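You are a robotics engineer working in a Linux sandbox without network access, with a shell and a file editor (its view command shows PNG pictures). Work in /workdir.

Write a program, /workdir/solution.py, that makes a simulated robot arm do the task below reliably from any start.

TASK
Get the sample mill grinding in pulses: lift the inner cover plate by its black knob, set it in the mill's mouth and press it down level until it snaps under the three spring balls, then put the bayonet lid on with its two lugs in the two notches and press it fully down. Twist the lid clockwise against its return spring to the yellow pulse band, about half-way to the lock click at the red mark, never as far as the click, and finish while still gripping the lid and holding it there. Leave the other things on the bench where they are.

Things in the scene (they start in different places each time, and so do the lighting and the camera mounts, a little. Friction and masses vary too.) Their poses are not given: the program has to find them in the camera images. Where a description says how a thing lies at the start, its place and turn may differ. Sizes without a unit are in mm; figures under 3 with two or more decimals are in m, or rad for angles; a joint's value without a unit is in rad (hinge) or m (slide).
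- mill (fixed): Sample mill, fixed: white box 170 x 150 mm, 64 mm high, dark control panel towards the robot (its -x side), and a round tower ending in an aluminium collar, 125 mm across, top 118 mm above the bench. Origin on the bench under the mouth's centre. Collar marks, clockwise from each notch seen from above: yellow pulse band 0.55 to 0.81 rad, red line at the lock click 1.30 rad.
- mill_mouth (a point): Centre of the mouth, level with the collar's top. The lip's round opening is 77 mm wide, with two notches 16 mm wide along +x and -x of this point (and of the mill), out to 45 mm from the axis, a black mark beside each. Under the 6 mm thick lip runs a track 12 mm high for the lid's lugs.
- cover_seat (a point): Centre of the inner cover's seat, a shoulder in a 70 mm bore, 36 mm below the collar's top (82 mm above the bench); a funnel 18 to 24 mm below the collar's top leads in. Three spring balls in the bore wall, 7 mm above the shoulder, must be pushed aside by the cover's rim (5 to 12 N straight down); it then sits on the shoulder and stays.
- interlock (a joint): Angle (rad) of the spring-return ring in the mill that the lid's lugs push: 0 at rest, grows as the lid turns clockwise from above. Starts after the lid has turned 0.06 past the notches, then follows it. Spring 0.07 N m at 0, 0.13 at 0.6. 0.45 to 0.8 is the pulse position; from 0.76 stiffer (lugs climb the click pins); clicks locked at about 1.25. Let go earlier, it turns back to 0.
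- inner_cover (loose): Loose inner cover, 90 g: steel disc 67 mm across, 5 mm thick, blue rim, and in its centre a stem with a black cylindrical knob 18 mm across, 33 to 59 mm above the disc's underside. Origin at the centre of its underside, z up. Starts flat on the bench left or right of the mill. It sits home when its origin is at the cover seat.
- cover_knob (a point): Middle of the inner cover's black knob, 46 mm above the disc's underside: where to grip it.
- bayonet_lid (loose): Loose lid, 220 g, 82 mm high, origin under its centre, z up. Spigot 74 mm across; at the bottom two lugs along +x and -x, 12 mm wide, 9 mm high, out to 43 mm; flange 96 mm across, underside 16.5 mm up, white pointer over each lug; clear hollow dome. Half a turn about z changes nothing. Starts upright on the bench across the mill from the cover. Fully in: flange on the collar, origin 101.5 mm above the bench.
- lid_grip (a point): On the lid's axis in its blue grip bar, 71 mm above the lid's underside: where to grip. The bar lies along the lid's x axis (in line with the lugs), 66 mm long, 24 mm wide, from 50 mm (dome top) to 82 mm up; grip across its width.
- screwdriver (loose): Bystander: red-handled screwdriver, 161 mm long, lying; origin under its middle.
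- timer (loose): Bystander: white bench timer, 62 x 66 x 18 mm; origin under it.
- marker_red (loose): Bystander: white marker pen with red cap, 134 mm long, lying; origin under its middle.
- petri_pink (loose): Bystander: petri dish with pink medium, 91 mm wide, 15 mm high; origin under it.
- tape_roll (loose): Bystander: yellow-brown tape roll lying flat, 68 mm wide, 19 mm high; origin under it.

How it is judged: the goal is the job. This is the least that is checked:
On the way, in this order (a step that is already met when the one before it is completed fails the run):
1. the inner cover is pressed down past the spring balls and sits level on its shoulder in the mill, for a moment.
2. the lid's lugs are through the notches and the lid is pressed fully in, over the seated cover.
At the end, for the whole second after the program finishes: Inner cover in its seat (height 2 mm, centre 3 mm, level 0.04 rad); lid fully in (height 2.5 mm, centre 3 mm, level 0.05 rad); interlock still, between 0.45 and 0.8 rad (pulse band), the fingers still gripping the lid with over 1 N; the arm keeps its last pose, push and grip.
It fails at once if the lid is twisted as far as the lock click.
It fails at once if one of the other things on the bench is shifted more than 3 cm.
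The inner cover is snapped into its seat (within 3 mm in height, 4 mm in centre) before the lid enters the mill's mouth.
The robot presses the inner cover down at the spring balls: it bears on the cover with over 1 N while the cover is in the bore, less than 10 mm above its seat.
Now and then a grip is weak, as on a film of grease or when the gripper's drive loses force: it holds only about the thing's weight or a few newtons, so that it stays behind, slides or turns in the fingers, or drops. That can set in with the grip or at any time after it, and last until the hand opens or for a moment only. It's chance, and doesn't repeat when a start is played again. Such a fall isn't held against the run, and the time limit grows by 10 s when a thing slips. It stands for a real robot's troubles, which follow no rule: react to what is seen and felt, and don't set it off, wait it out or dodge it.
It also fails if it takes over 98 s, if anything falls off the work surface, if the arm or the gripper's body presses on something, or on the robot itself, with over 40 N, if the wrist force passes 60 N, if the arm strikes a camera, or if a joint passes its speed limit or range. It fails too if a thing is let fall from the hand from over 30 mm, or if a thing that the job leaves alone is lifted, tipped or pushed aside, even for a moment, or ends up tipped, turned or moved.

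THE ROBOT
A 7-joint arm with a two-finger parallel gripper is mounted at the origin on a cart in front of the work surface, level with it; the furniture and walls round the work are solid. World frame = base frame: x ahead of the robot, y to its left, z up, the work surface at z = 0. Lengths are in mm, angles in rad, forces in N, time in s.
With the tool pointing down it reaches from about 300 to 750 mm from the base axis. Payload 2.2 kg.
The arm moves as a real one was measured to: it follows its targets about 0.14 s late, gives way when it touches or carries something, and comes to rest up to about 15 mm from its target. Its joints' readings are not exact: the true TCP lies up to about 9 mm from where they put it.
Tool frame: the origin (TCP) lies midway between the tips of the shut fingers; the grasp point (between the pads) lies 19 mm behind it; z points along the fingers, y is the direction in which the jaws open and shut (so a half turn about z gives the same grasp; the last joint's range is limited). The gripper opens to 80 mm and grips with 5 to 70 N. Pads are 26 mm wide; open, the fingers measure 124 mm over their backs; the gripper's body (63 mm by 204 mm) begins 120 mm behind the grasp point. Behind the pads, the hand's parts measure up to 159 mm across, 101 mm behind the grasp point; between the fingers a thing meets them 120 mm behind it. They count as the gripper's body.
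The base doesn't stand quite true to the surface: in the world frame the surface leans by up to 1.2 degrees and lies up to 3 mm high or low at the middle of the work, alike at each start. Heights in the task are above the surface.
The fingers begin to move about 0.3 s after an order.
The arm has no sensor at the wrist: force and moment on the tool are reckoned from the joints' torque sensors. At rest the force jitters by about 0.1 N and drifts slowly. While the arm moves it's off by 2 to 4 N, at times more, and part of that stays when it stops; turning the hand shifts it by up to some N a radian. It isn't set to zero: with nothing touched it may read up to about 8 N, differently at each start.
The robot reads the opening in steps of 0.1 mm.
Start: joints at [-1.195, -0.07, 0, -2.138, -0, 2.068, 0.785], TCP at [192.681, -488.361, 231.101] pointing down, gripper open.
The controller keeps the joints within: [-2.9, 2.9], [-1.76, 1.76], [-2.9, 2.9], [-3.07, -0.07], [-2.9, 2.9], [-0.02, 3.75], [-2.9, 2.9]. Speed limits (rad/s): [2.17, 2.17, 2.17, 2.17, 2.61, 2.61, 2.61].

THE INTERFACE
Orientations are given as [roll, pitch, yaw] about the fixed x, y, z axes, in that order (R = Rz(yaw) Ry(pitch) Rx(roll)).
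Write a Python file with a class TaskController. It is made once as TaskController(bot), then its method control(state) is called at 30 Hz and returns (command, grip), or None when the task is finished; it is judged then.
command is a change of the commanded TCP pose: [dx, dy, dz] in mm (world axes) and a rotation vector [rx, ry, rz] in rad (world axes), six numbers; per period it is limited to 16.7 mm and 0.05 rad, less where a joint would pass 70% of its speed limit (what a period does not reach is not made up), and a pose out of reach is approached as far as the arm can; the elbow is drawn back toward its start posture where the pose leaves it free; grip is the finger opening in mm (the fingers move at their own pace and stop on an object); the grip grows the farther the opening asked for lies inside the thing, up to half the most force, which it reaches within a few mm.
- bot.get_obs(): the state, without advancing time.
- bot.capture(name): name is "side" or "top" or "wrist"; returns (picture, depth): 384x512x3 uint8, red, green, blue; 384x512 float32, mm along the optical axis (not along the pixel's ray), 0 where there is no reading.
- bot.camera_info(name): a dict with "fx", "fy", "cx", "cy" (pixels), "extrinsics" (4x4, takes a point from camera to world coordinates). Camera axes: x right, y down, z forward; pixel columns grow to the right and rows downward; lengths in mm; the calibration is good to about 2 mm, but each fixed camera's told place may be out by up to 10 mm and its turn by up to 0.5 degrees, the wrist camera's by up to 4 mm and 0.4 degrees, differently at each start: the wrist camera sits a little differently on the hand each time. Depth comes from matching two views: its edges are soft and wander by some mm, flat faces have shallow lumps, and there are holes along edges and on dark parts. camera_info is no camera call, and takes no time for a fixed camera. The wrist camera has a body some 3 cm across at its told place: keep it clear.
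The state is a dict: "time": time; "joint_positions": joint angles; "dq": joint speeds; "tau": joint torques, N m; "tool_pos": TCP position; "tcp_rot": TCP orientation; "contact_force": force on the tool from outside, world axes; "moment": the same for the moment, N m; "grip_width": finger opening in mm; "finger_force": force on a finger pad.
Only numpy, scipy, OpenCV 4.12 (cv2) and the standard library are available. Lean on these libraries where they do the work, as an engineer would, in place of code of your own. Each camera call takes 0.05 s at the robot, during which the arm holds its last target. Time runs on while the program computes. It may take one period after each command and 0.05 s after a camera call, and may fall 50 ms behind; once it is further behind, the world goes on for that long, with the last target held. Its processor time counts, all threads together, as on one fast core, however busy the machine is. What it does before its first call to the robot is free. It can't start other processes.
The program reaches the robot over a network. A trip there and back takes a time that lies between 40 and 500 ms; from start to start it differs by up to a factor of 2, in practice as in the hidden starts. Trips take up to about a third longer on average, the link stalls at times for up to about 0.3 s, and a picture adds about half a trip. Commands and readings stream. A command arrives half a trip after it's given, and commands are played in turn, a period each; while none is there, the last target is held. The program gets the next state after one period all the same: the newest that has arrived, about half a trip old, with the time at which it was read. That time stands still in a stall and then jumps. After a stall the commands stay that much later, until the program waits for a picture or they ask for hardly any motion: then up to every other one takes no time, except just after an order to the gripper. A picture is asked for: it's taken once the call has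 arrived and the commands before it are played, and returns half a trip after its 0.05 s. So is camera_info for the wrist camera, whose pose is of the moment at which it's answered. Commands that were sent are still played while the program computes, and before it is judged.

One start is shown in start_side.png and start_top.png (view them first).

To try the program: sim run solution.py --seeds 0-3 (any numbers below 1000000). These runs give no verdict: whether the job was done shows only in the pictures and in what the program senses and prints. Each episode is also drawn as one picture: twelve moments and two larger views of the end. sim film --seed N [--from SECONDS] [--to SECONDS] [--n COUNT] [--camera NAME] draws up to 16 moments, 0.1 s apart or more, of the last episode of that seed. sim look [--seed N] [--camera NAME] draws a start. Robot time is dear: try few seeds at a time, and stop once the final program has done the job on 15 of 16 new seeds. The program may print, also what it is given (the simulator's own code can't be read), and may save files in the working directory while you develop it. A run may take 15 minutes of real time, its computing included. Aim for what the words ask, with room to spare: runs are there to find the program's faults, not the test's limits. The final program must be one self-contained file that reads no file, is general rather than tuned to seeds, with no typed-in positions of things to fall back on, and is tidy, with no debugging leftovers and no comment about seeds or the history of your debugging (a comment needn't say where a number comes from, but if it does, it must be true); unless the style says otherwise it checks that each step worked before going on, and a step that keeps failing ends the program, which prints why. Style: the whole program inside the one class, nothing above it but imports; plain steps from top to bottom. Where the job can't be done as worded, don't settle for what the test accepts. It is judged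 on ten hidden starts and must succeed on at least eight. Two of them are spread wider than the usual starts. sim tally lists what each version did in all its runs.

View /workdir/start_side.png

View /workdir/start_top.png

```bash
cd /workdir; ls -la; sim --help; sim run --help; sim look --help; sim film --help; nproc; python3 -V
```

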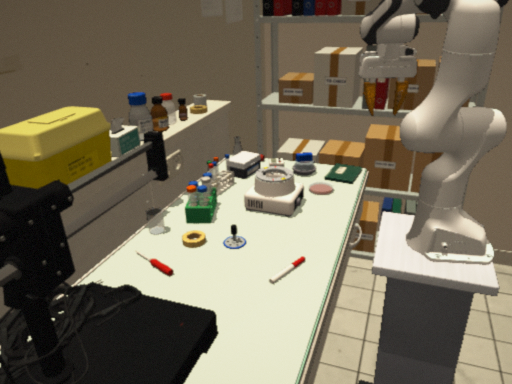

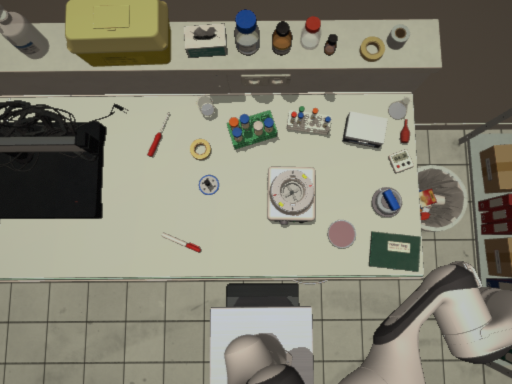

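```text
total 516
drwxr-xr-x  3 agent agent   4096 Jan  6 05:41 .
drwxr-xr-x 23 root  root    4096 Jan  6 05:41 ..
drwxr-xr-x  2 agent agent   4096 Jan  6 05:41 pics
-rw-r--r--  1 agent agent 303847 Jan  1  1970 start_side.png
-rw-r--r--  1 agent agent 207018 Jan  1  1970 start_top.png
usage: sim [-h] {run,look,film,tally} ...

positional arguments:
  {run,look,film,tally}

options:
  -h, --help            show this help message and exit
usage: sim run [-h] [--seeds SEEDS] [--film] program

positional arguments:
  program

options:
  -h, --help     show this help message and exit
  --seeds SEEDS
  --film
usage: sim look [-h] [--seed SEED] [--camera CAMERA]

options:
  -h, --help       show this help message and exit
  --seed SEED
  --camera CAMERA
usage: sim film [-h] [--seed SEED] [--from START] [--to STOP] [--n N]
                [--camera CAMERA]

options:
  -h, --help       show this help message and exit
  --seed SEED
  --from START
  --to STOP
  --n N
  --camera CAMERA
4
Python 3.13.15
```

```bash
cd /workdir; for s in 1 2 3 4 5 6; do sim look --seed $s --camera top; done; sim look --seed 1 --camera wrist; ls pics; sim tally
```

```text
picture: /workdir/pics/look_1.png
picture: /workdir/pics/look_2.png
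picture: /workdir/pics/look_3.png
picture: /workdir/pics/look_4.png
picture: /workdir/pics/look_5.png
picture: /workdir/pics/look_6.png
picture: /workdir/pics/look_7.png
look_1.png
look_2.png
look_3.png
look_4.png
look_5.png
look_6.png
look_7.png
no runs yet
```

```bash
cd /workdir; python3 -c "
import cv2,numpy as np
im=[cv2.imread(f'pics/look_{i}.png') for i in range(1,8)]
print([i.shape for i in im])
cv2.imwrite('m.png',np.vstack([np.hstack(im[:3]),np.hstack(im[3:6])]))"
```

View /workdir/m.png

View /workdir/pics/look_7.png

```text
[(384, 512, 3), (384, 512, 3), (384, 512, 3), (384, 512, 3), (384, 512, 3), (384, 512, 3), (384, 512, 3)]
```

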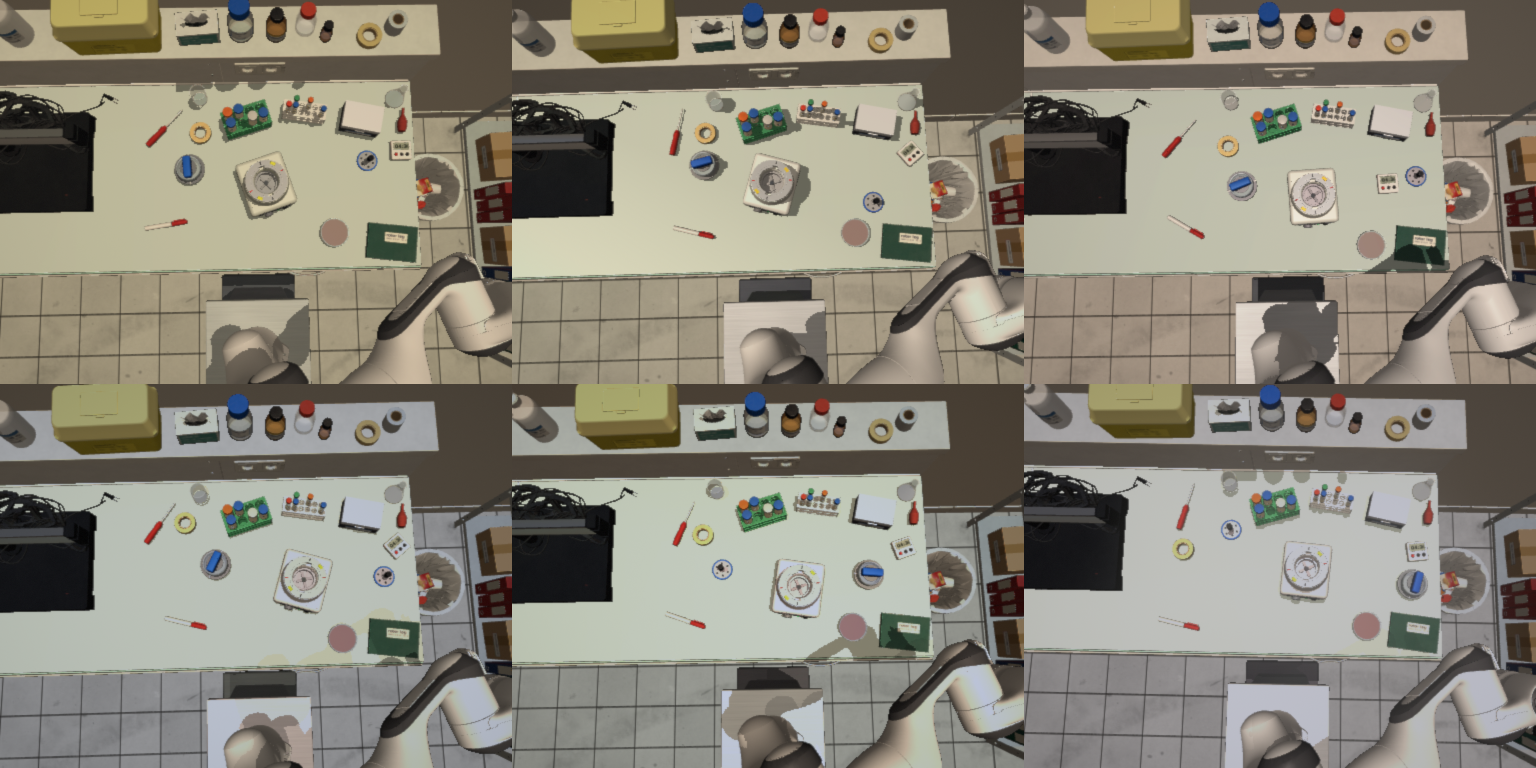

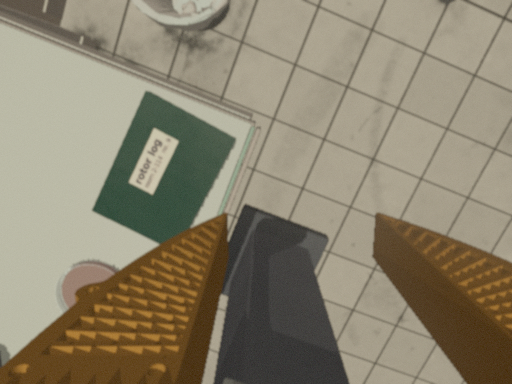

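```bash
cd /workdir; mkdir -p d; cat > probe0.py <<'E'
import numpy as np, pickle
class TaskController:
    def __init__(s,bot):
        s.bot=bot; s.g=s.run()
    def control(s,st):
        s.st=st
        return next(s.g,None)
    def run(s):
        np.set_printoptions(precision=3,suppress=True)
        print(s.st)
        D={}
        for n in ('top','side','wrist'):
            D[n]=s.bot.capture(n)+(s.bot.camera_info(n),s.bot.get_obs())
            print(n,D[n][2],D[n][3]['time'])
        pickle.dump(D,open('/workdir/d/p0.pkl','wb'))
        yield np.zeros(6),80
E
sim run probe0.py --seeds 0
```

```text
seed 0: ran (2.06 s)
  peaks (forces smoothed over 0.04 s; joint_speed as a share of its limit): {'wrist_N': 0.05, 'joint_speed': 0.0}
  printed:
    {'time': 0.0, 'joint_positions': array([-1.195, -0.071,  0.   , -2.138, -0.   ,  2.068,  0.785]), 'dq': array([-0.003, -0.001, -0.002, -0.   ,  0.001,  0.003,  0.   ]), 'tau': array([ -1.124, -28.767,  -1.145,  23.449,   0.263,   2.625,   0.042]), 'tool_pos': array([ 192.676, -488.317,  231.279]), 'tcp_rot': array([ 3.142, -0.   , -1.195]), 'contact_force': array([ 1.589,  0.998, -1.54 ]), 'moment': array([ 0.158, -0.197,  0.035]), 'finger_force': 0.0, 'grip_width': 80.497}
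    top {'fx': 440.12894014739925, 'fy': 440.12894014739925, 'cx': 262.35456631162475, 'cy': 185.56673229248273, 'extrinsics': array([[  -0.   ,   -0.988,    0.154,  321.78 ],
           [  -1.   ,   -0.001,   -0.008,   11.933],
           [   0.008,   -0.154,   -0.988, 1397.944],
           [   0.   ,    0.   ,    0.   ,    1.   ]])} 0.1417
    side {'fx': 416.361471066896, 'fy': 416.361471066896, 'cx': 260.12554601939047, 'cy': 189.82029770348353, 'extrinsics': array([[  -0.946,   -0.119,    0.301,  100.899],
           [  -0.324,    0.391,   -0.862, 1123.096],
           [  -0.015,   -0.913,   -0.409,  635.887],
           [   0.   ,    0.   ,    0.   ,    1.   ]])} 0.3667
    wrist {'fx': 354.90790838750934, 'fy': 354.90790838750934, 'cx': 260.3600171252088, 'cy': 188.99423389025273, 'extrinsics': array([[  -0.931,   -0.356,   -0.084,  239.584],
           [  -0.366,    0.906,    0.212, -542.667],
           [   0.   ,    0.228,   -0.974,  415.73 ],
           [   0.   ,    0.   ,    0.   ,    1.   ]])} 0.6417
seed 0 drawn, picture: /workdir/pics/film_1_0.png
1 run
```

```bash
cd /workdir; cat > u.py <<'E'
import numpy as np,cv2,pickle
np.set_printoptions(precision=3,suppress=True,linewidth=160)
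def cloud(d,c):
    v,u=np.mgrid[:384,:512]
    p=np.stack([(u-c['cx'])/c['fx']*d,(v-c['cy'])/c['fy']*d,d],-1)
    E=c['extrinsics'];return p@E[:3,:3].T+E[:3,3]
def hm(z,d,lo,hi):
    im=cv2.applyColorMap(np.clip((z-lo)/(hi-lo)*255,0,255).astype('u1'),cv2.COLORMAP_TURBO);im[d==0]=0;return im
E
python3 -c "
from u import *
D=pickle.load(open('d/p0.pkl','rb'))
o=[]
for n in ('top','wrist'):
  i,d,c,s=D[n];P=cloud(d,c)
  o.append(np.hstack([i[...,::-1],hm(P[...,2],d,-20,140 if n=='top' else 400)]))
cv2.imwrite('m.png',cv2.resize(np.vstack(o),None,fx=1.6,fy=1.6,interpolation=cv2.INTER_NEAREST))
i,d,c,s=D['top'];P=cloud(d,c)
for u,v in [(292,192),(208,184),(388,201),(120,250),(260,250),(340,170),(420,275),(420,95),(10,275)]: print(P[v,u])
"
```

View /workdir/m.png

```text
[508.05  -88.857  72.172]
[542.541 174.421   8.613]
[ 488.054 -398.656   10.712]
[334.115 446.716   1.311]
[333.964   8.258   9.703]
[ 589.546 -249.896    3.541]
[ 257.59  -484.592   19.918]
[ 321.78    11.933 1397.944]
[257.531 782.71    1.845]
```

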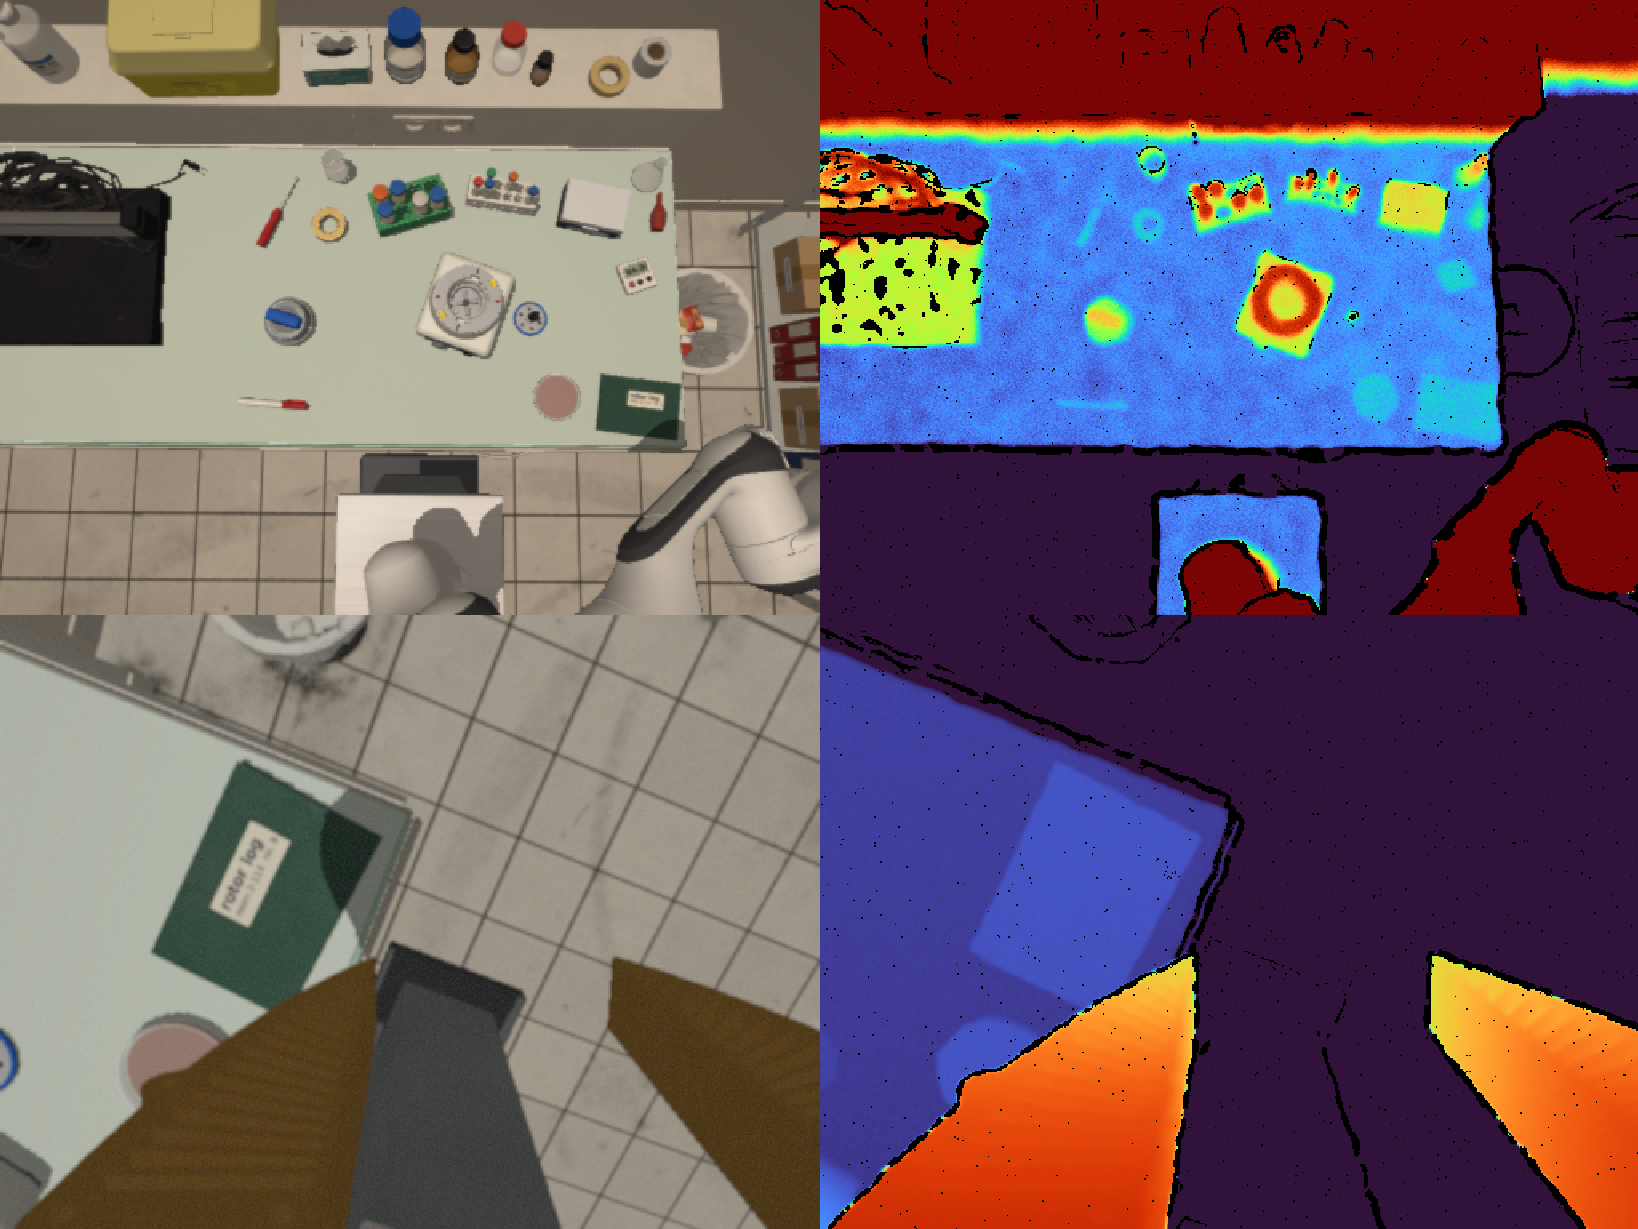

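```bash
cd /workdir; cat > probe1.py <<'E'
import numpy as np, pickle, cv2
from scipy.spatial.transform import Rotation as Rot
class TaskController:
    def __init__(s,bot):
        s.bot=bot; s.g=s.run(); s.log=[]; s.pics=[]; s.grip=80
    def control(s,st):
        s.st=st
        r=next(s.g,None)
        s.log.append((st,s.cp.copy(),s.cR.as_rotvec(),s.grip))
        if r is None: pickle.dump((s.log,s.pics),open('/workdir/d/p1.pkl','wb'))
        return r
    def send(s,p,R):
        c=np.r_[p-s.cp,(R*s.cR.inv()).as_rotvec()]; s.cp=p.copy(); s.cR=R
        return c,s.grip
    def wait(s,t):
        for _ in range(int(t*30)): yield np.zeros(6),s.grip
    def move(s,p,yaw,v=250):
        p=np.array(p,float);R=Rot.from_euler('xyz',[np.pi,0,yaw]);p0=s.cp.copy();R0=s.cR;w=(R*R0.inv()).as_rotvec()
        n=int(30*max(0.4,1.57*np.linalg.norm(p-p0)/v,1.57*np.linalg.norm(w)/1.1))
        for i in range(1,n+1):
            a=.5-.5*np.cos(np.pi*i/n)
            yield s.send(p0+a*(p-p0),Rot.from_rotvec(a*w)*R0)
    def pic(s,tag,n='wrist'):
        s.pics.append((tag,)+s.bot.capture(n)+(s.bot.camera_info(n),s.bot.get_obs()))
        st=s.pics[-1][-1]
        print(tag,round(st['time'],2),st['tool_pos']-s.cp,(Rot.from_euler('xyz',st['tcp_rot'])*s.cR.inv()).as_rotvec(),st['contact_force'],st['joint_positions'])
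    def run(s):
        np.set_printoptions(precision=3,suppress=True,linewidth=200)
        s.cp=s.st['tool_pos'].copy(); s.cR=Rot.from_euler('xyz',s.st['tcp_rot'])
        s.pic('top','top')
        import sys; sys.path.insert(0,'/workdir')
        i,d,c=s.pics[-1][1:4]
        def at(u,v,z):
            E=c['extrinsics'];r=E[:3,:3]@[(u-c['cx'])/c['fx'],(v-c['cy'])/c['fy'],1];return (E[:3,3]+r*(z-E[2,3])/r[2])[:2]
        mill=at(293,187,120);cov=at(331,199,10);lid=at(177,199,85)
        print(mill,cov,lid)
        yield from s.move([*cov,200],0); yield from s.wait(1); s.pic('cov200')
        yield from s.move([*cov,140],0); yield from s.wait(1); s.pic('cov140')
        yield from s.move([*cov,90],0); yield from s.wait(1); s.pic('cov90')
        yield from s.move([*cov,200],0)
        yield from s.move([*mill,200],0); yield from s.wait(1); s.pic('mill200')
        yield from s.move([mill[0]-50,mill[1],170],0); yield from s.wait(1); s.pic('mill170b')
        yield from s.move([*mill,150],0); yield from s.wait(1); s.pic('mill150')
        s.grip=0; yield from s.wait(2); s.pic('mill150c')
        s.grip=24; yield from s.wait(2); s.pic('mill150_24')
        s.grip=80
        yield from s.move([*mill,170],1.5); yield from s.wait(1); s.pic('mill170y')
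        yield from s.move([*mill,170],-1.5); yield from s.wait(1); s.pic('mill170-y')
        yield from s.move([*mill,170],0); yield from s.wait(1); s.pic('mill170')
        for k in range(8):
            yield from s.move(s.cp+[1,0,0],0); yield from s.wait(.3)
        for k in range(8):
            yield from s.move(s.cp+[0,1,0],0); yield from s.wait(.3)
        for k in range(8):
            yield from s.move(s.cp+[0,0,1],0); yield from s.wait(.3)
        yield from s.move([*lid,180],1.2); yield from s.wait(1); s.pic('lid180')
        yield from s.move([*lid,120],1.2); yield from s.wait(1); s.pic('lid120')
E
sim run probe1.py --seeds 0
python3 -c "
from u import *
L,P=pickle.load(open('d/p1.pkl','rb'))
im=[p[1][...,::-1] for p in P[1:]]
cv2.imwrite('m.png',np.vstack([np.hstack(im[k:k+4]) for k in (0,4,8)]))
cv2.imwrite('m2.png',np.hstack(im[11:]))
import matplotlib
"
```

View /workdir/m.png

```text
seed 0: ran (54.14 s, 0.12 s of it while the program computed)
  peaks (forces smoothed over 0.04 s; joint_speed as a share of its limit): {'wrist_N': 1.8, 'joint_speed': 0.42}
  printed:
    top 0.14 [-0.001 -0.004 -0.   ] [-0. -0.  0.] [ 1.678  0.932 -1.56 ] [-1.195 -0.071  0.    -2.138 -0.     2.068  0.785]
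    [516.169 -88.319] [ 494.414 -217.45 ] [484.743 257.548]
    cov200 3.98 [-4.831  5.016 -1.65 ] [ 0.008 -0.001 -0.017] [-8.285 -2.255 -2.289] [-0.597 -0.011  0.184 -2.156  0.012  2.142  0.382]
    cov140 5.67 [-0.266  3.193 -5.654] [ 0.015  0.006 -0.01 ] [-8.854 -2.963 -2.2  ] [-0.527  0.095  0.115 -2.2    0.     2.282  0.382]
    cov90 7.37 [-0.965  3.145 -4.243] [ 0.013  0.006 -0.008] [-8.842 -1.529 -1.853] [-0.485  0.173  0.072 -2.239 -0.004  2.401  0.382]
    mill200 10.15 [ 6.775 -3.456 -5.569] [-0.003  0.008  0.013] [-8.182 -4.063 -2.167] [-0.286 -0.01   0.114 -2.164 -0.004  2.146  0.602]
    mill170b 11.84 [ 3.462 -3.52  -4.762] [-0.007  0.019 -0.003] [-8.624 -3.006 -4.02 ] [-0.256 -0.116  0.067 -2.367 -0.004  2.234  0.602]
    mill150 13.53 [-4.724 -1.03  -3.248] [-0.001  0.005  0.014] [-7.996 -2.885 -1.626] [-0.224  0.017  0.052 -2.265 -0.004  2.277  0.602]
    mill150c 15.82 [-4.736 -1.101 -3.257] [-0.001  0.005  0.014] [-8.077 -2.992 -1.806] [-0.204  0.017  0.032 -2.265 -0.004  2.277  0.602]
    mill150_24 18.12 [-4.737 -1.14  -3.252] [-0.002  0.005  0.014] [-8.267 -2.922 -2.002] [-0.194  0.017  0.022 -2.265 -0.004  2.277  0.602]
    mill170y 21.54 [ 2.723 -0.736 -9.57 ] [-0.003  0.    -0.013] [ -4.623 -14.456  -3.089] [-0.189  0.014  0.02  -2.231 -0.004  2.245 -0.868]
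    mill170-y 27.26 [ 2.335 -2.372 -9.597] [-0.003  0.001  0.017] [ 2.497 -0.865 -3.194] [-0.188  0.014  0.016 -2.231 -0.004  2.244  2.099]
    mill170 30.7 [ 2.614 -0.873 -9.569] [-0.003  0.001 -0.013] [-7.983 -1.488 -1.825] [-0.182  0.014  0.013 -2.231 -0.004  2.244  0.632]
    lid180 51.01 [-2.536 -1.391 -2.803] [ 0.007 -0.005 -0.017] [ -7.257 -12.869  -2.772] [ 0.323  0.042  0.164 -2.151 -0.004  2.2    0.092]
    lid120 52.68 [-1.278  0.188 -6.428] [ 0.002  0.015 -0.014] [ -7.925 -14.315  -4.19 ] [ 0.385  0.152  0.102 -2.183 -0.009  2.323  0.092]
seed 0 drawn, picture: /workdir/pics/film_2_0.png
1 run
Traceback (most recent call last):
  File "<string>", line 7, in <module>
    import matplotlib
ModuleNotFoundError: No module named 'matplotlib'
```

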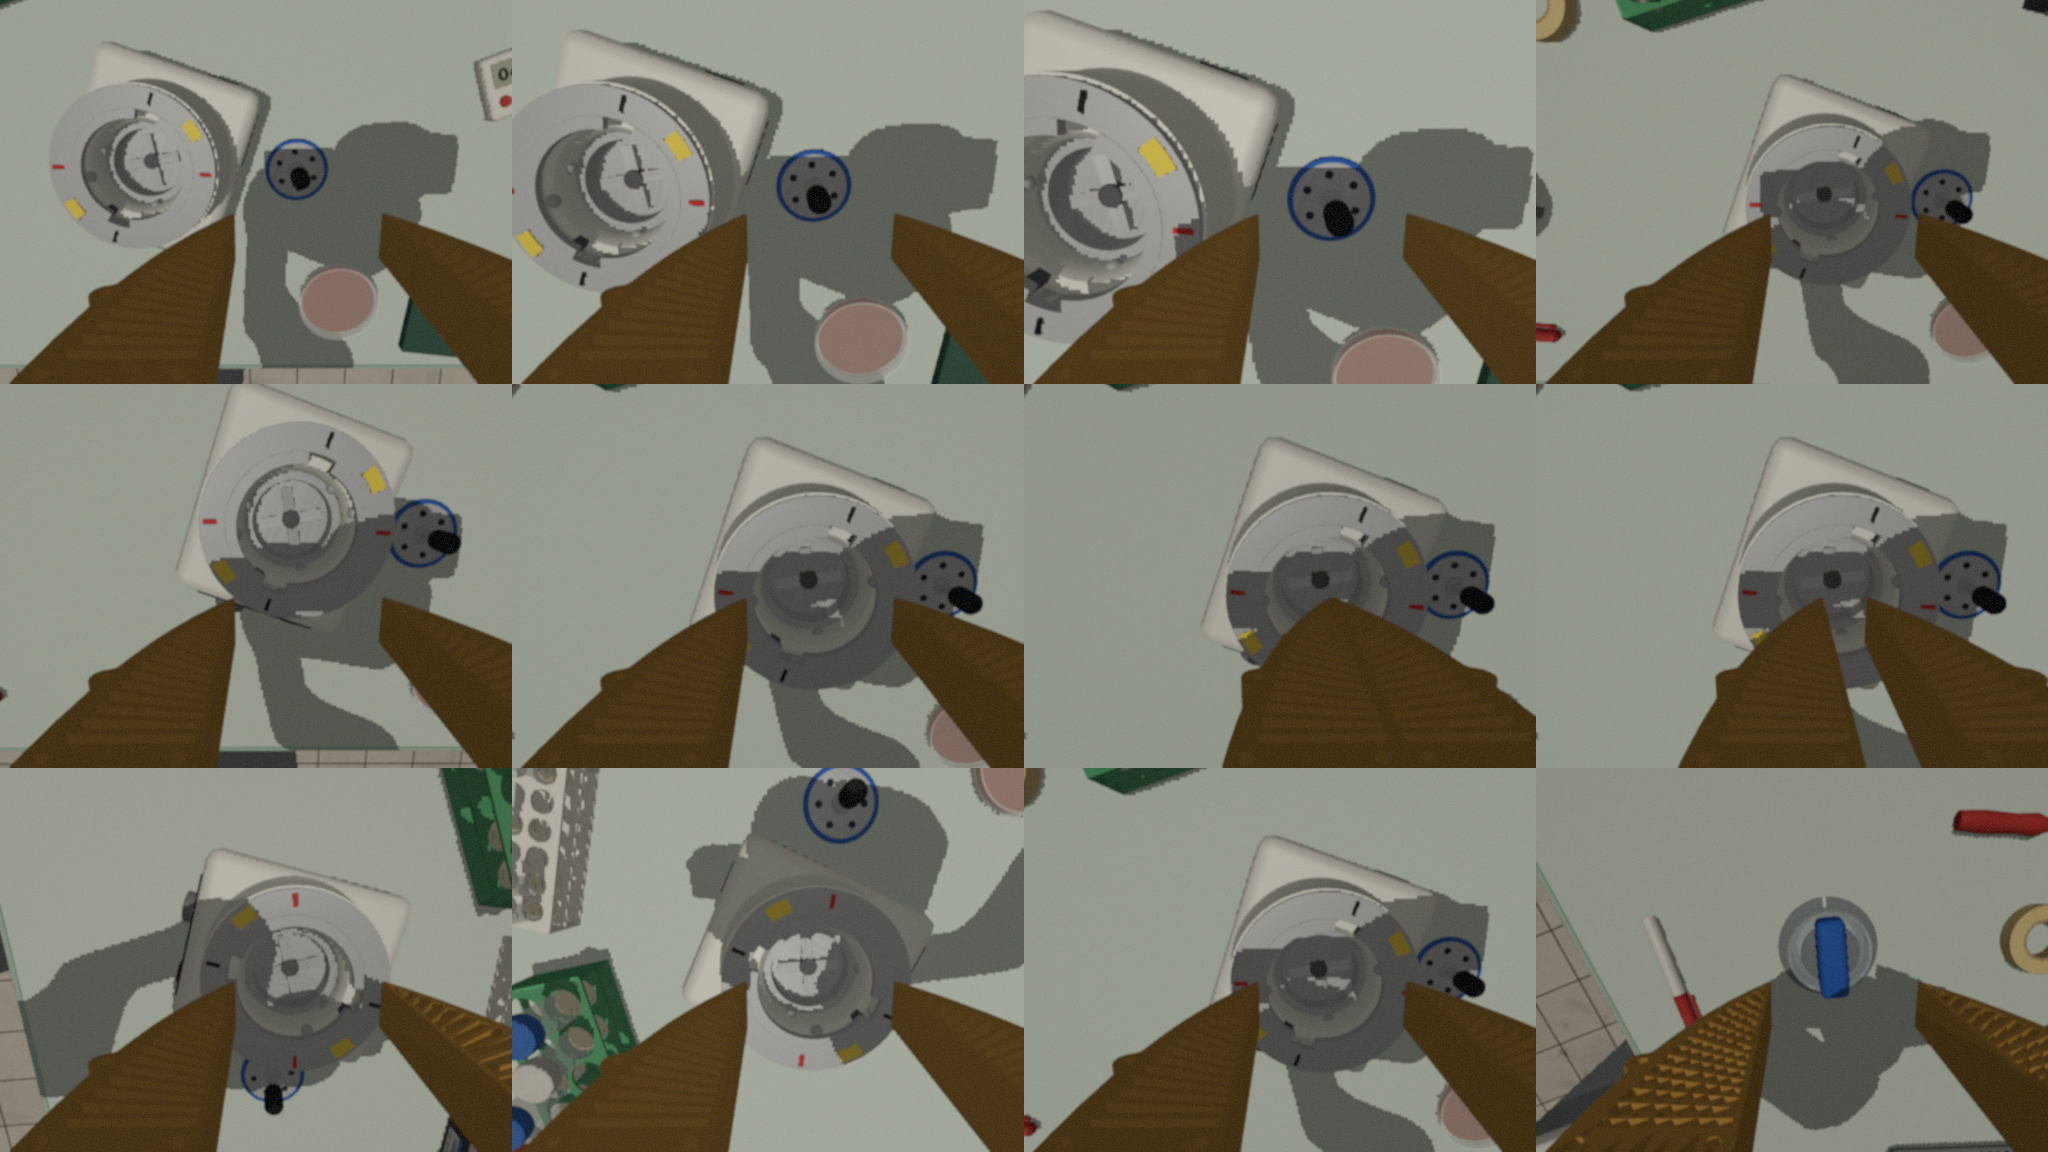

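```bash
cd /workdir; cat >> u.py <<'E'
from scipy.spatial.transform import Rotation as Rot
def T(st):
    M=np.eye(4);M[:3,:3]=Rot.from_euler('xyz',st['tcp_rot']).as_matrix();M[:3,3]=st['tool_pos'];return M
def ortho(i,c,ctr,z,half=80,s=4):
    g=(np.arange(2*half*s)-half*s+.5)/s
    X=ctr[0]-g[:,None]+0*g[None];Y=ctr[1]-g[None]+0*g[:,None]
    E=c['extrinsics'];p=(np.stack([X,Y,0*X+z],-1)-E[:3,3])@E[:3,:3]
    return cv2.remap(i,(p[...,0]/p[...,2]*c['fx']+c['cx']).astype('f4'),(p[...,1]/p[...,2]*c['fy']+c['cy']).astype('f4'),cv2.INTER_LINEAR)
E
python3 -c "
from u import *
L,P=pickle.load(open('d/p1.pkl','rb'))
o=[]
for tag,i,d,c,st in P[1:]:
  M=np.linalg.inv(T(st))@c['extrinsics'];W=cloud(d,c)
  def pl(m):
    A=np.c_[W[m][:,:2]-[510,-88],np.ones(m.sum())];z=W[m][:,2];k=np.ones(len(z),bool)
    for _ in range(4):
      co=np.linalg.lstsq(A[k],z[k],rcond=None)[0];r=z-A@co;k=abs(r)<2.5*r[k].std()
    return co*[1000,1000,1],r[k].std().round(2)
  m=(d>0)&(abs(W[...,2]-3)<12)
  r=np.hypot(W[...,0]-510,W[...,1]+88);m2=(d>0)&(abs(W[...,2]-120)<12)&(r<70)
  print(tag,M[:3,3],Rot.from_matrix(M[:3,:3]).as_rotvec(),pl(m),pl(m2) if m2.sum()>100 else '')
  if tag in('cov90','mill170b','lid120'): o.append(np.vstack([i[...,::-1],hm(W[...,2],d,*{'cov90':(-5,70),'mill170b':(75,130),'lid120':(0,100)}[tag])]))
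cv2.imwrite('m.png',cv2.resize(np.hstack(o),None,fx=1.3,fy=1.3))
for k,(st,cp,cr,g) in enumerate(L):
  if 30.6<st['time']<48 and k%7==0: print(round(st['time'],2),cp,st['tool_pos'],st['contact_force'])
"
```

View /workdir/m.png

```text
cov200 [  67.825  -23.689 -184.443] [-0.181 -0.181  1.565] (array([ 10.2  , -10.731,   3.725]), np.float64(0.76)) (array([  9.686, -10.761, 121.922]), np.float64(0.74))
cov140 [  67.825  -23.692 -184.436] [-0.181 -0.181  1.565] (array([ 10.325, -10.481,   3.863]), np.float64(0.7)) (array([  9.76 , -11.002, 122.029]), np.float64(0.72))
cov90 [  67.826  -23.694 -184.433] [-0.181 -0.181  1.565] (array([10.529, -9.755,  4.083]), np.float64(0.66)) (array([  8.225, -11.211, 121.851]), np.float64(1.09))
mill200 [  67.824  -23.686 -184.43 ] [-0.181 -0.181  1.565] (array([12.179, -9.177,  4.187]), np.float64(0.75)) (array([ 12.28 ,  -9.582, 122.379]), np.float64(0.75))
mill170b [  67.822  -23.691 -184.429] [-0.181 -0.181  1.565] (array([12.15 , -8.358,  4.37 ]), np.float64(0.72)) (array([ 12.576,  -7.836, 122.654]), np.float64(0.69))
mill150 [  67.827  -23.687 -184.432] [-0.181 -0.181  1.565] (array([12.29 , -8.624,  4.304]), np.float64(0.7)) (array([ 12.122,  -8.772, 122.549]), np.float64(0.68))
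mill150c [  67.824  -23.687 -184.434] [-0.181 -0.181  1.565] (array([12.329, -8.523,  4.308]), np.float64(0.7)) (array([  9.367,  -8.452, 122.668]), np.float64(0.69))
mill150_24 [  67.82   -23.687 -184.425] [-0.181 -0.181  1.565] (array([12.428, -8.508,  4.311]), np.float64(0.7)) (array([ 10.745,  -9.118, 122.62 ]), np.float64(0.7))
mill170y [  67.819  -23.688 -184.431] [-0.181 -0.181  1.565] (array([  7.986, -13.649,   4.282]), np.float64(0.73)) (array([  7.363, -13.672, 122.511]), np.float64(0.7))
mill170-y [  67.824  -23.689 -184.437] [-0.181 -0.181  1.565] (array([ 18.1  , -12.838,   4.253]), np.float64(0.73)) (array([ 18.376, -12.364, 122.487]), np.float64(0.71))
mill170 [  67.822  -23.691 -184.435] [-0.181 -0.181  1.565] (array([12.557, -8.562,  4.276]), np.float64(0.72)) (array([ 12.403,  -9.432, 122.522]), np.float64(0.7))
lid180 [  67.819  -23.684 -184.431] [-0.181 -0.181  1.565] (array([11.729, -7.286,  4.844]), np.float64(0.74)) 
lid120 [  67.822  -23.681 -184.436] [-0.181 -0.181  1.565] (array([11.544, -6.814,  4.742]), np.float64(0.68)) 
30.87 [516.669 -88.319 170.   ] [518.786 -89.192 160.437] [-7.987 -1.504 -1.691]
31.1 [517.169 -88.319 170.   ] [518.943 -89.203 160.6  ] [-8.196 -1.618 -1.593]
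31.33 [517.169 -88.319 170.   ] [519.255 -89.187 160.979] [-7.052 -2.132 -2.298]
31.55 [517.669 -88.319 170.   ] [519.285 -89.186 161.021] [-7.187 -2.08  -2.379]
31.8 [518.169 -88.319 170.   ] [519.429 -89.184 161.182] [-7.272 -2.3   -2.007]
32.03 [518.169 -88.319 170.   ] [519.753 -89.156 161.579] [-6.643 -2.063 -2.087]
32.27 [518.669 -88.319 170.   ] [519.787 -89.144 161.629] [-6.845 -2.208 -2.06 ]
32.5 [519.169 -88.319 170.   ] [519.958 -89.138 161.818] [-7.389 -2.114 -2.823]
32.73 [519.169 -88.319 170.   ] [520.267 -89.105 162.194] [-7.391 -2.992 -1.806]
32.97 [519.669 -88.319 170.   ] [520.289 -89.112 162.228] [-7.963 -3.24  -1.53 ]
33.2 [520.169 -88.319 170.   ] [520.443 -89.096 162.407] [-7.876 -3.122 -1.264]
33.43 [520.169 -88.319 170.   ] [520.766 -89.069 162.803] [-7.183 -2.726 -1.311]
33.67 [520.669 -88.319 170.   ] [520.79  -89.061 162.839] [-7.474 -2.486 -1.771]
33.9 [521.169 -88.319 170.   ] [520.93  -89.051 162.999] [-7.737 -3.017 -1.013]
34.12 [521.169 -88.319 170.   ] [521.245 -89.014 163.381] [-8.039 -2.943 -1.638]
34.37 [521.669 -88.319 170.   ] [521.293 -89.008 163.447] [-7.868 -2.973 -1.721]
34.59 [522.169 -88.319 170.   ] [521.425 -89.007 163.599] [-7.976 -2.67  -1.4  ]
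34.83 [522.169 -88.319 170.   ] [521.758 -88.96  164.008] [-8.038 -2.629 -0.718]
35.05 [522.669 -88.319 170.   ] [521.795 -88.956 164.058] [-7.815 -2.624 -1.142]
35.3 [523.169 -88.319 170.   ] [521.933 -88.941 164.218] [-8.428 -2.816 -1.318]
35.53 [523.169 -88.319 170.   ] [522.261 -88.901 164.619] [-8.357 -3.752 -1.747]
35.77 [523.669 -88.319 170.   ] [522.289 -88.9   164.663] [-8.467 -3.757 -1.806]
36.0 [524.169 -88.319 170.   ] [522.433 -88.883 164.827] [-8.452 -3.609 -0.82 ]
36.23 [524.169 -88.319 170.   ] [522.76  -88.843 165.234] [-7.081 -2.946 -1.089]
36.47 [524.169 -87.819 170.   ] [522.792 -88.834 165.276] [-7.512 -2.886 -1.324]
36.7 [524.169 -87.319 170.   ] [522.811 -88.592 165.266] [-8.261 -2.675 -1.092]
36.93 [524.169 -87.319 170.   ] [522.903 -88.036 165.277] [-7.361 -2.408 -1.274]
37.17 [524.169 -86.819 170.   ] [522.905 -87.975 165.265] [-7.477 -2.673 -1.327]
37.4 [524.169 -86.319 170.   ] [522.923 -87.78  165.266] [-7.204 -3.043 -1.224]
37.63 [524.169 -86.319 170.   ] [523.003 -87.225 165.258] [-7.142 -3.95  -1.727]
37.86 [524.169 -85.819 170.   ] [523.015 -87.165 165.26 ] [-7.64  -3.983 -1.255]
38.1 [524.169 -85.319 170.   ] [523.034 -86.961 165.259] [-7.737 -3.979 -1.45 ]
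38.33 [524.169 -85.319 170.   ] [523.116 -86.388 165.25 ] [-6.085 -4.52  -1.887]
38.57 [524.169 -84.819 170.   ] [523.125 -86.34  165.254] [-6.135 -4.618 -1.605]
38.8 [524.169 -84.319 170.   ] [523.146 -86.125 165.247] [-6.092 -4.712 -2.057]
39.03 [524.169 -84.319 170.   ] [523.225 -85.551 165.243] [-6.368 -3.429 -1.956]
39.27 [524.169 -83.819 170.   ] [523.23  -85.493 165.241] [-6.803 -2.687 -1.899]
39.49 [524.169 -83.319 170.   ] [523.25  -85.292 165.236] [-6.965 -2.68  -1.903]
39.73 [524.169 -83.319 170.   ] [523.336 -84.703 165.236] [-7.168 -2.033 -1.1  ]
39.97 [524.169 -82.819 170.   ] [523.344 -84.638 165.236] [-7.225 -1.89  -1.055]
40.2 [524.169 -82.319 170.   ] [523.373 -84.414 165.234] [-7.34  -1.95  -1.232]
40.43 [524.169 -82.319 170.   ] [523.45  -83.84  165.228] [-7.905 -1.726 -1.102]
40.66 [524.169 -81.819 170.   ] [523.46  -83.772 165.23 ] [-7.754 -1.495 -0.998]
40.9 [524.169 -81.319 170.   ] [523.484 -83.547 165.228] [-8.668 -1.256 -0.734]
41.12 [524.169 -81.319 170.   ] [523.559 -82.988 165.22 ] [-8.605 -1.559 -1.081]
41.37 [524.169 -80.819 170.   ] [523.571 -82.904 165.221] [-8.018 -1.635 -1.609]
41.6 [524.169 -80.319 170.   ] [523.592 -82.681 165.217] [-8.009 -1.183 -1.831]
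41.83 [524.169 -80.319 170.   ] [523.673 -82.099 165.214] [-8.36  -1.577 -2.087]
42.07 [524.169 -80.319 170.5  ] [523.682 -82.027 165.215] [-8.154 -1.689 -2.2  ]
42.3 [524.169 -80.319 171.   ] [523.606 -82.016 165.189] [-8.182 -2.125 -2.417]
42.53 [524.169 -80.319 171.   ] [523.522 -82.002 165.172] [-8.124 -2.196 -2.037]
42.77 [524.169 -80.319 171.5  ] [523.514 -81.98  165.165] [-7.861 -2.195 -2.055]
42.99 [524.169 -80.319 172.   ] [523.55  -81.954 165.354] [-8.016 -2.14  -2.135]
43.23 [524.169 -80.319 172.   ] [523.763 -81.965 165.842] [-8.02  -2.406 -1.835]
43.47 [524.169 -80.319 172.5  ] [523.791 -81.941 165.894] [-8.003 -2.033 -2.01 ]
43.7 [524.169 -80.319 173.   ] [523.809 -81.926 166.08 ] [-8.437 -1.881 -1.903]
43.88 [524.169 -80.319 173.   ] [523.97  -81.943 166.466] [-8.356 -2.055 -2.352]
44.17 [524.169 -80.319 173.5  ] [524.041 -81.933 166.604] [-8.04  -2.729 -2.43 ]
44.4 [524.169 -80.319 174.   ] [524.072 -81.916 166.808] [-8.66  -2.945 -2.565]
44.63 [524.169 -80.319 174.   ] [524.272 -81.934 167.263] [-8.699 -2.975 -2.58 ]
44.87 [524.169 -80.319 174.5  ] [524.289 -81.925 167.306] [-8.804 -2.76  -2.578]
45.1 [524.169 -80.319 175.   ] [524.31  -81.917 167.485] [-8.783 -3.271 -3.102]
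45.33 [524.169 -80.319 175.   ] [524.512 -81.938 167.954] [-8.708 -3.105 -3.273]
45.56 [524.169 -80.319 175.5  ] [524.538 -81.936 168.015] [-8.948 -3.449 -3.154]
45.8 [524.169 -80.319 176.   ] [524.557 -81.93  168.127] [-9.059 -3.38  -2.914]
46.03 [524.169 -80.319 176.   ] [524.693 -81.937 168.547] [-8.862 -2.552 -3.232]
46.27 [524.169 -80.319 176.5  ] [524.798 -81.946 168.733] [-8.962 -2.977 -2.751]
46.5 [524.169 -80.319 177.   ] [524.814 -81.947 168.938] [-9.468 -3.293 -3.388]
46.73 [524.169 -80.319 177.   ] [525.024 -81.969 169.408] [-8.652 -3.416 -2.955]
46.96 [524.169 -80.319 177.5  ] [525.033 -81.96  169.447] [-8.372 -3.404 -2.743]
47.2 [524.169 -80.319 178.   ] [525.053 -81.957 169.63 ] [-8.634 -2.657 -2.574]
47.43 [524.169 -80.319 178.   ] [525.26  -81.988 170.112] [-8.781 -2.656 -2.113]
47.67 [523.32  -73.045 178.043] [525.28  -81.969 170.159] [-8.669 -3.129 -2.114]
47.9 [520.289 -47.074 178.197] [525.632 -77.54  170.073] [-6.774 -2.799 -1.738]
```

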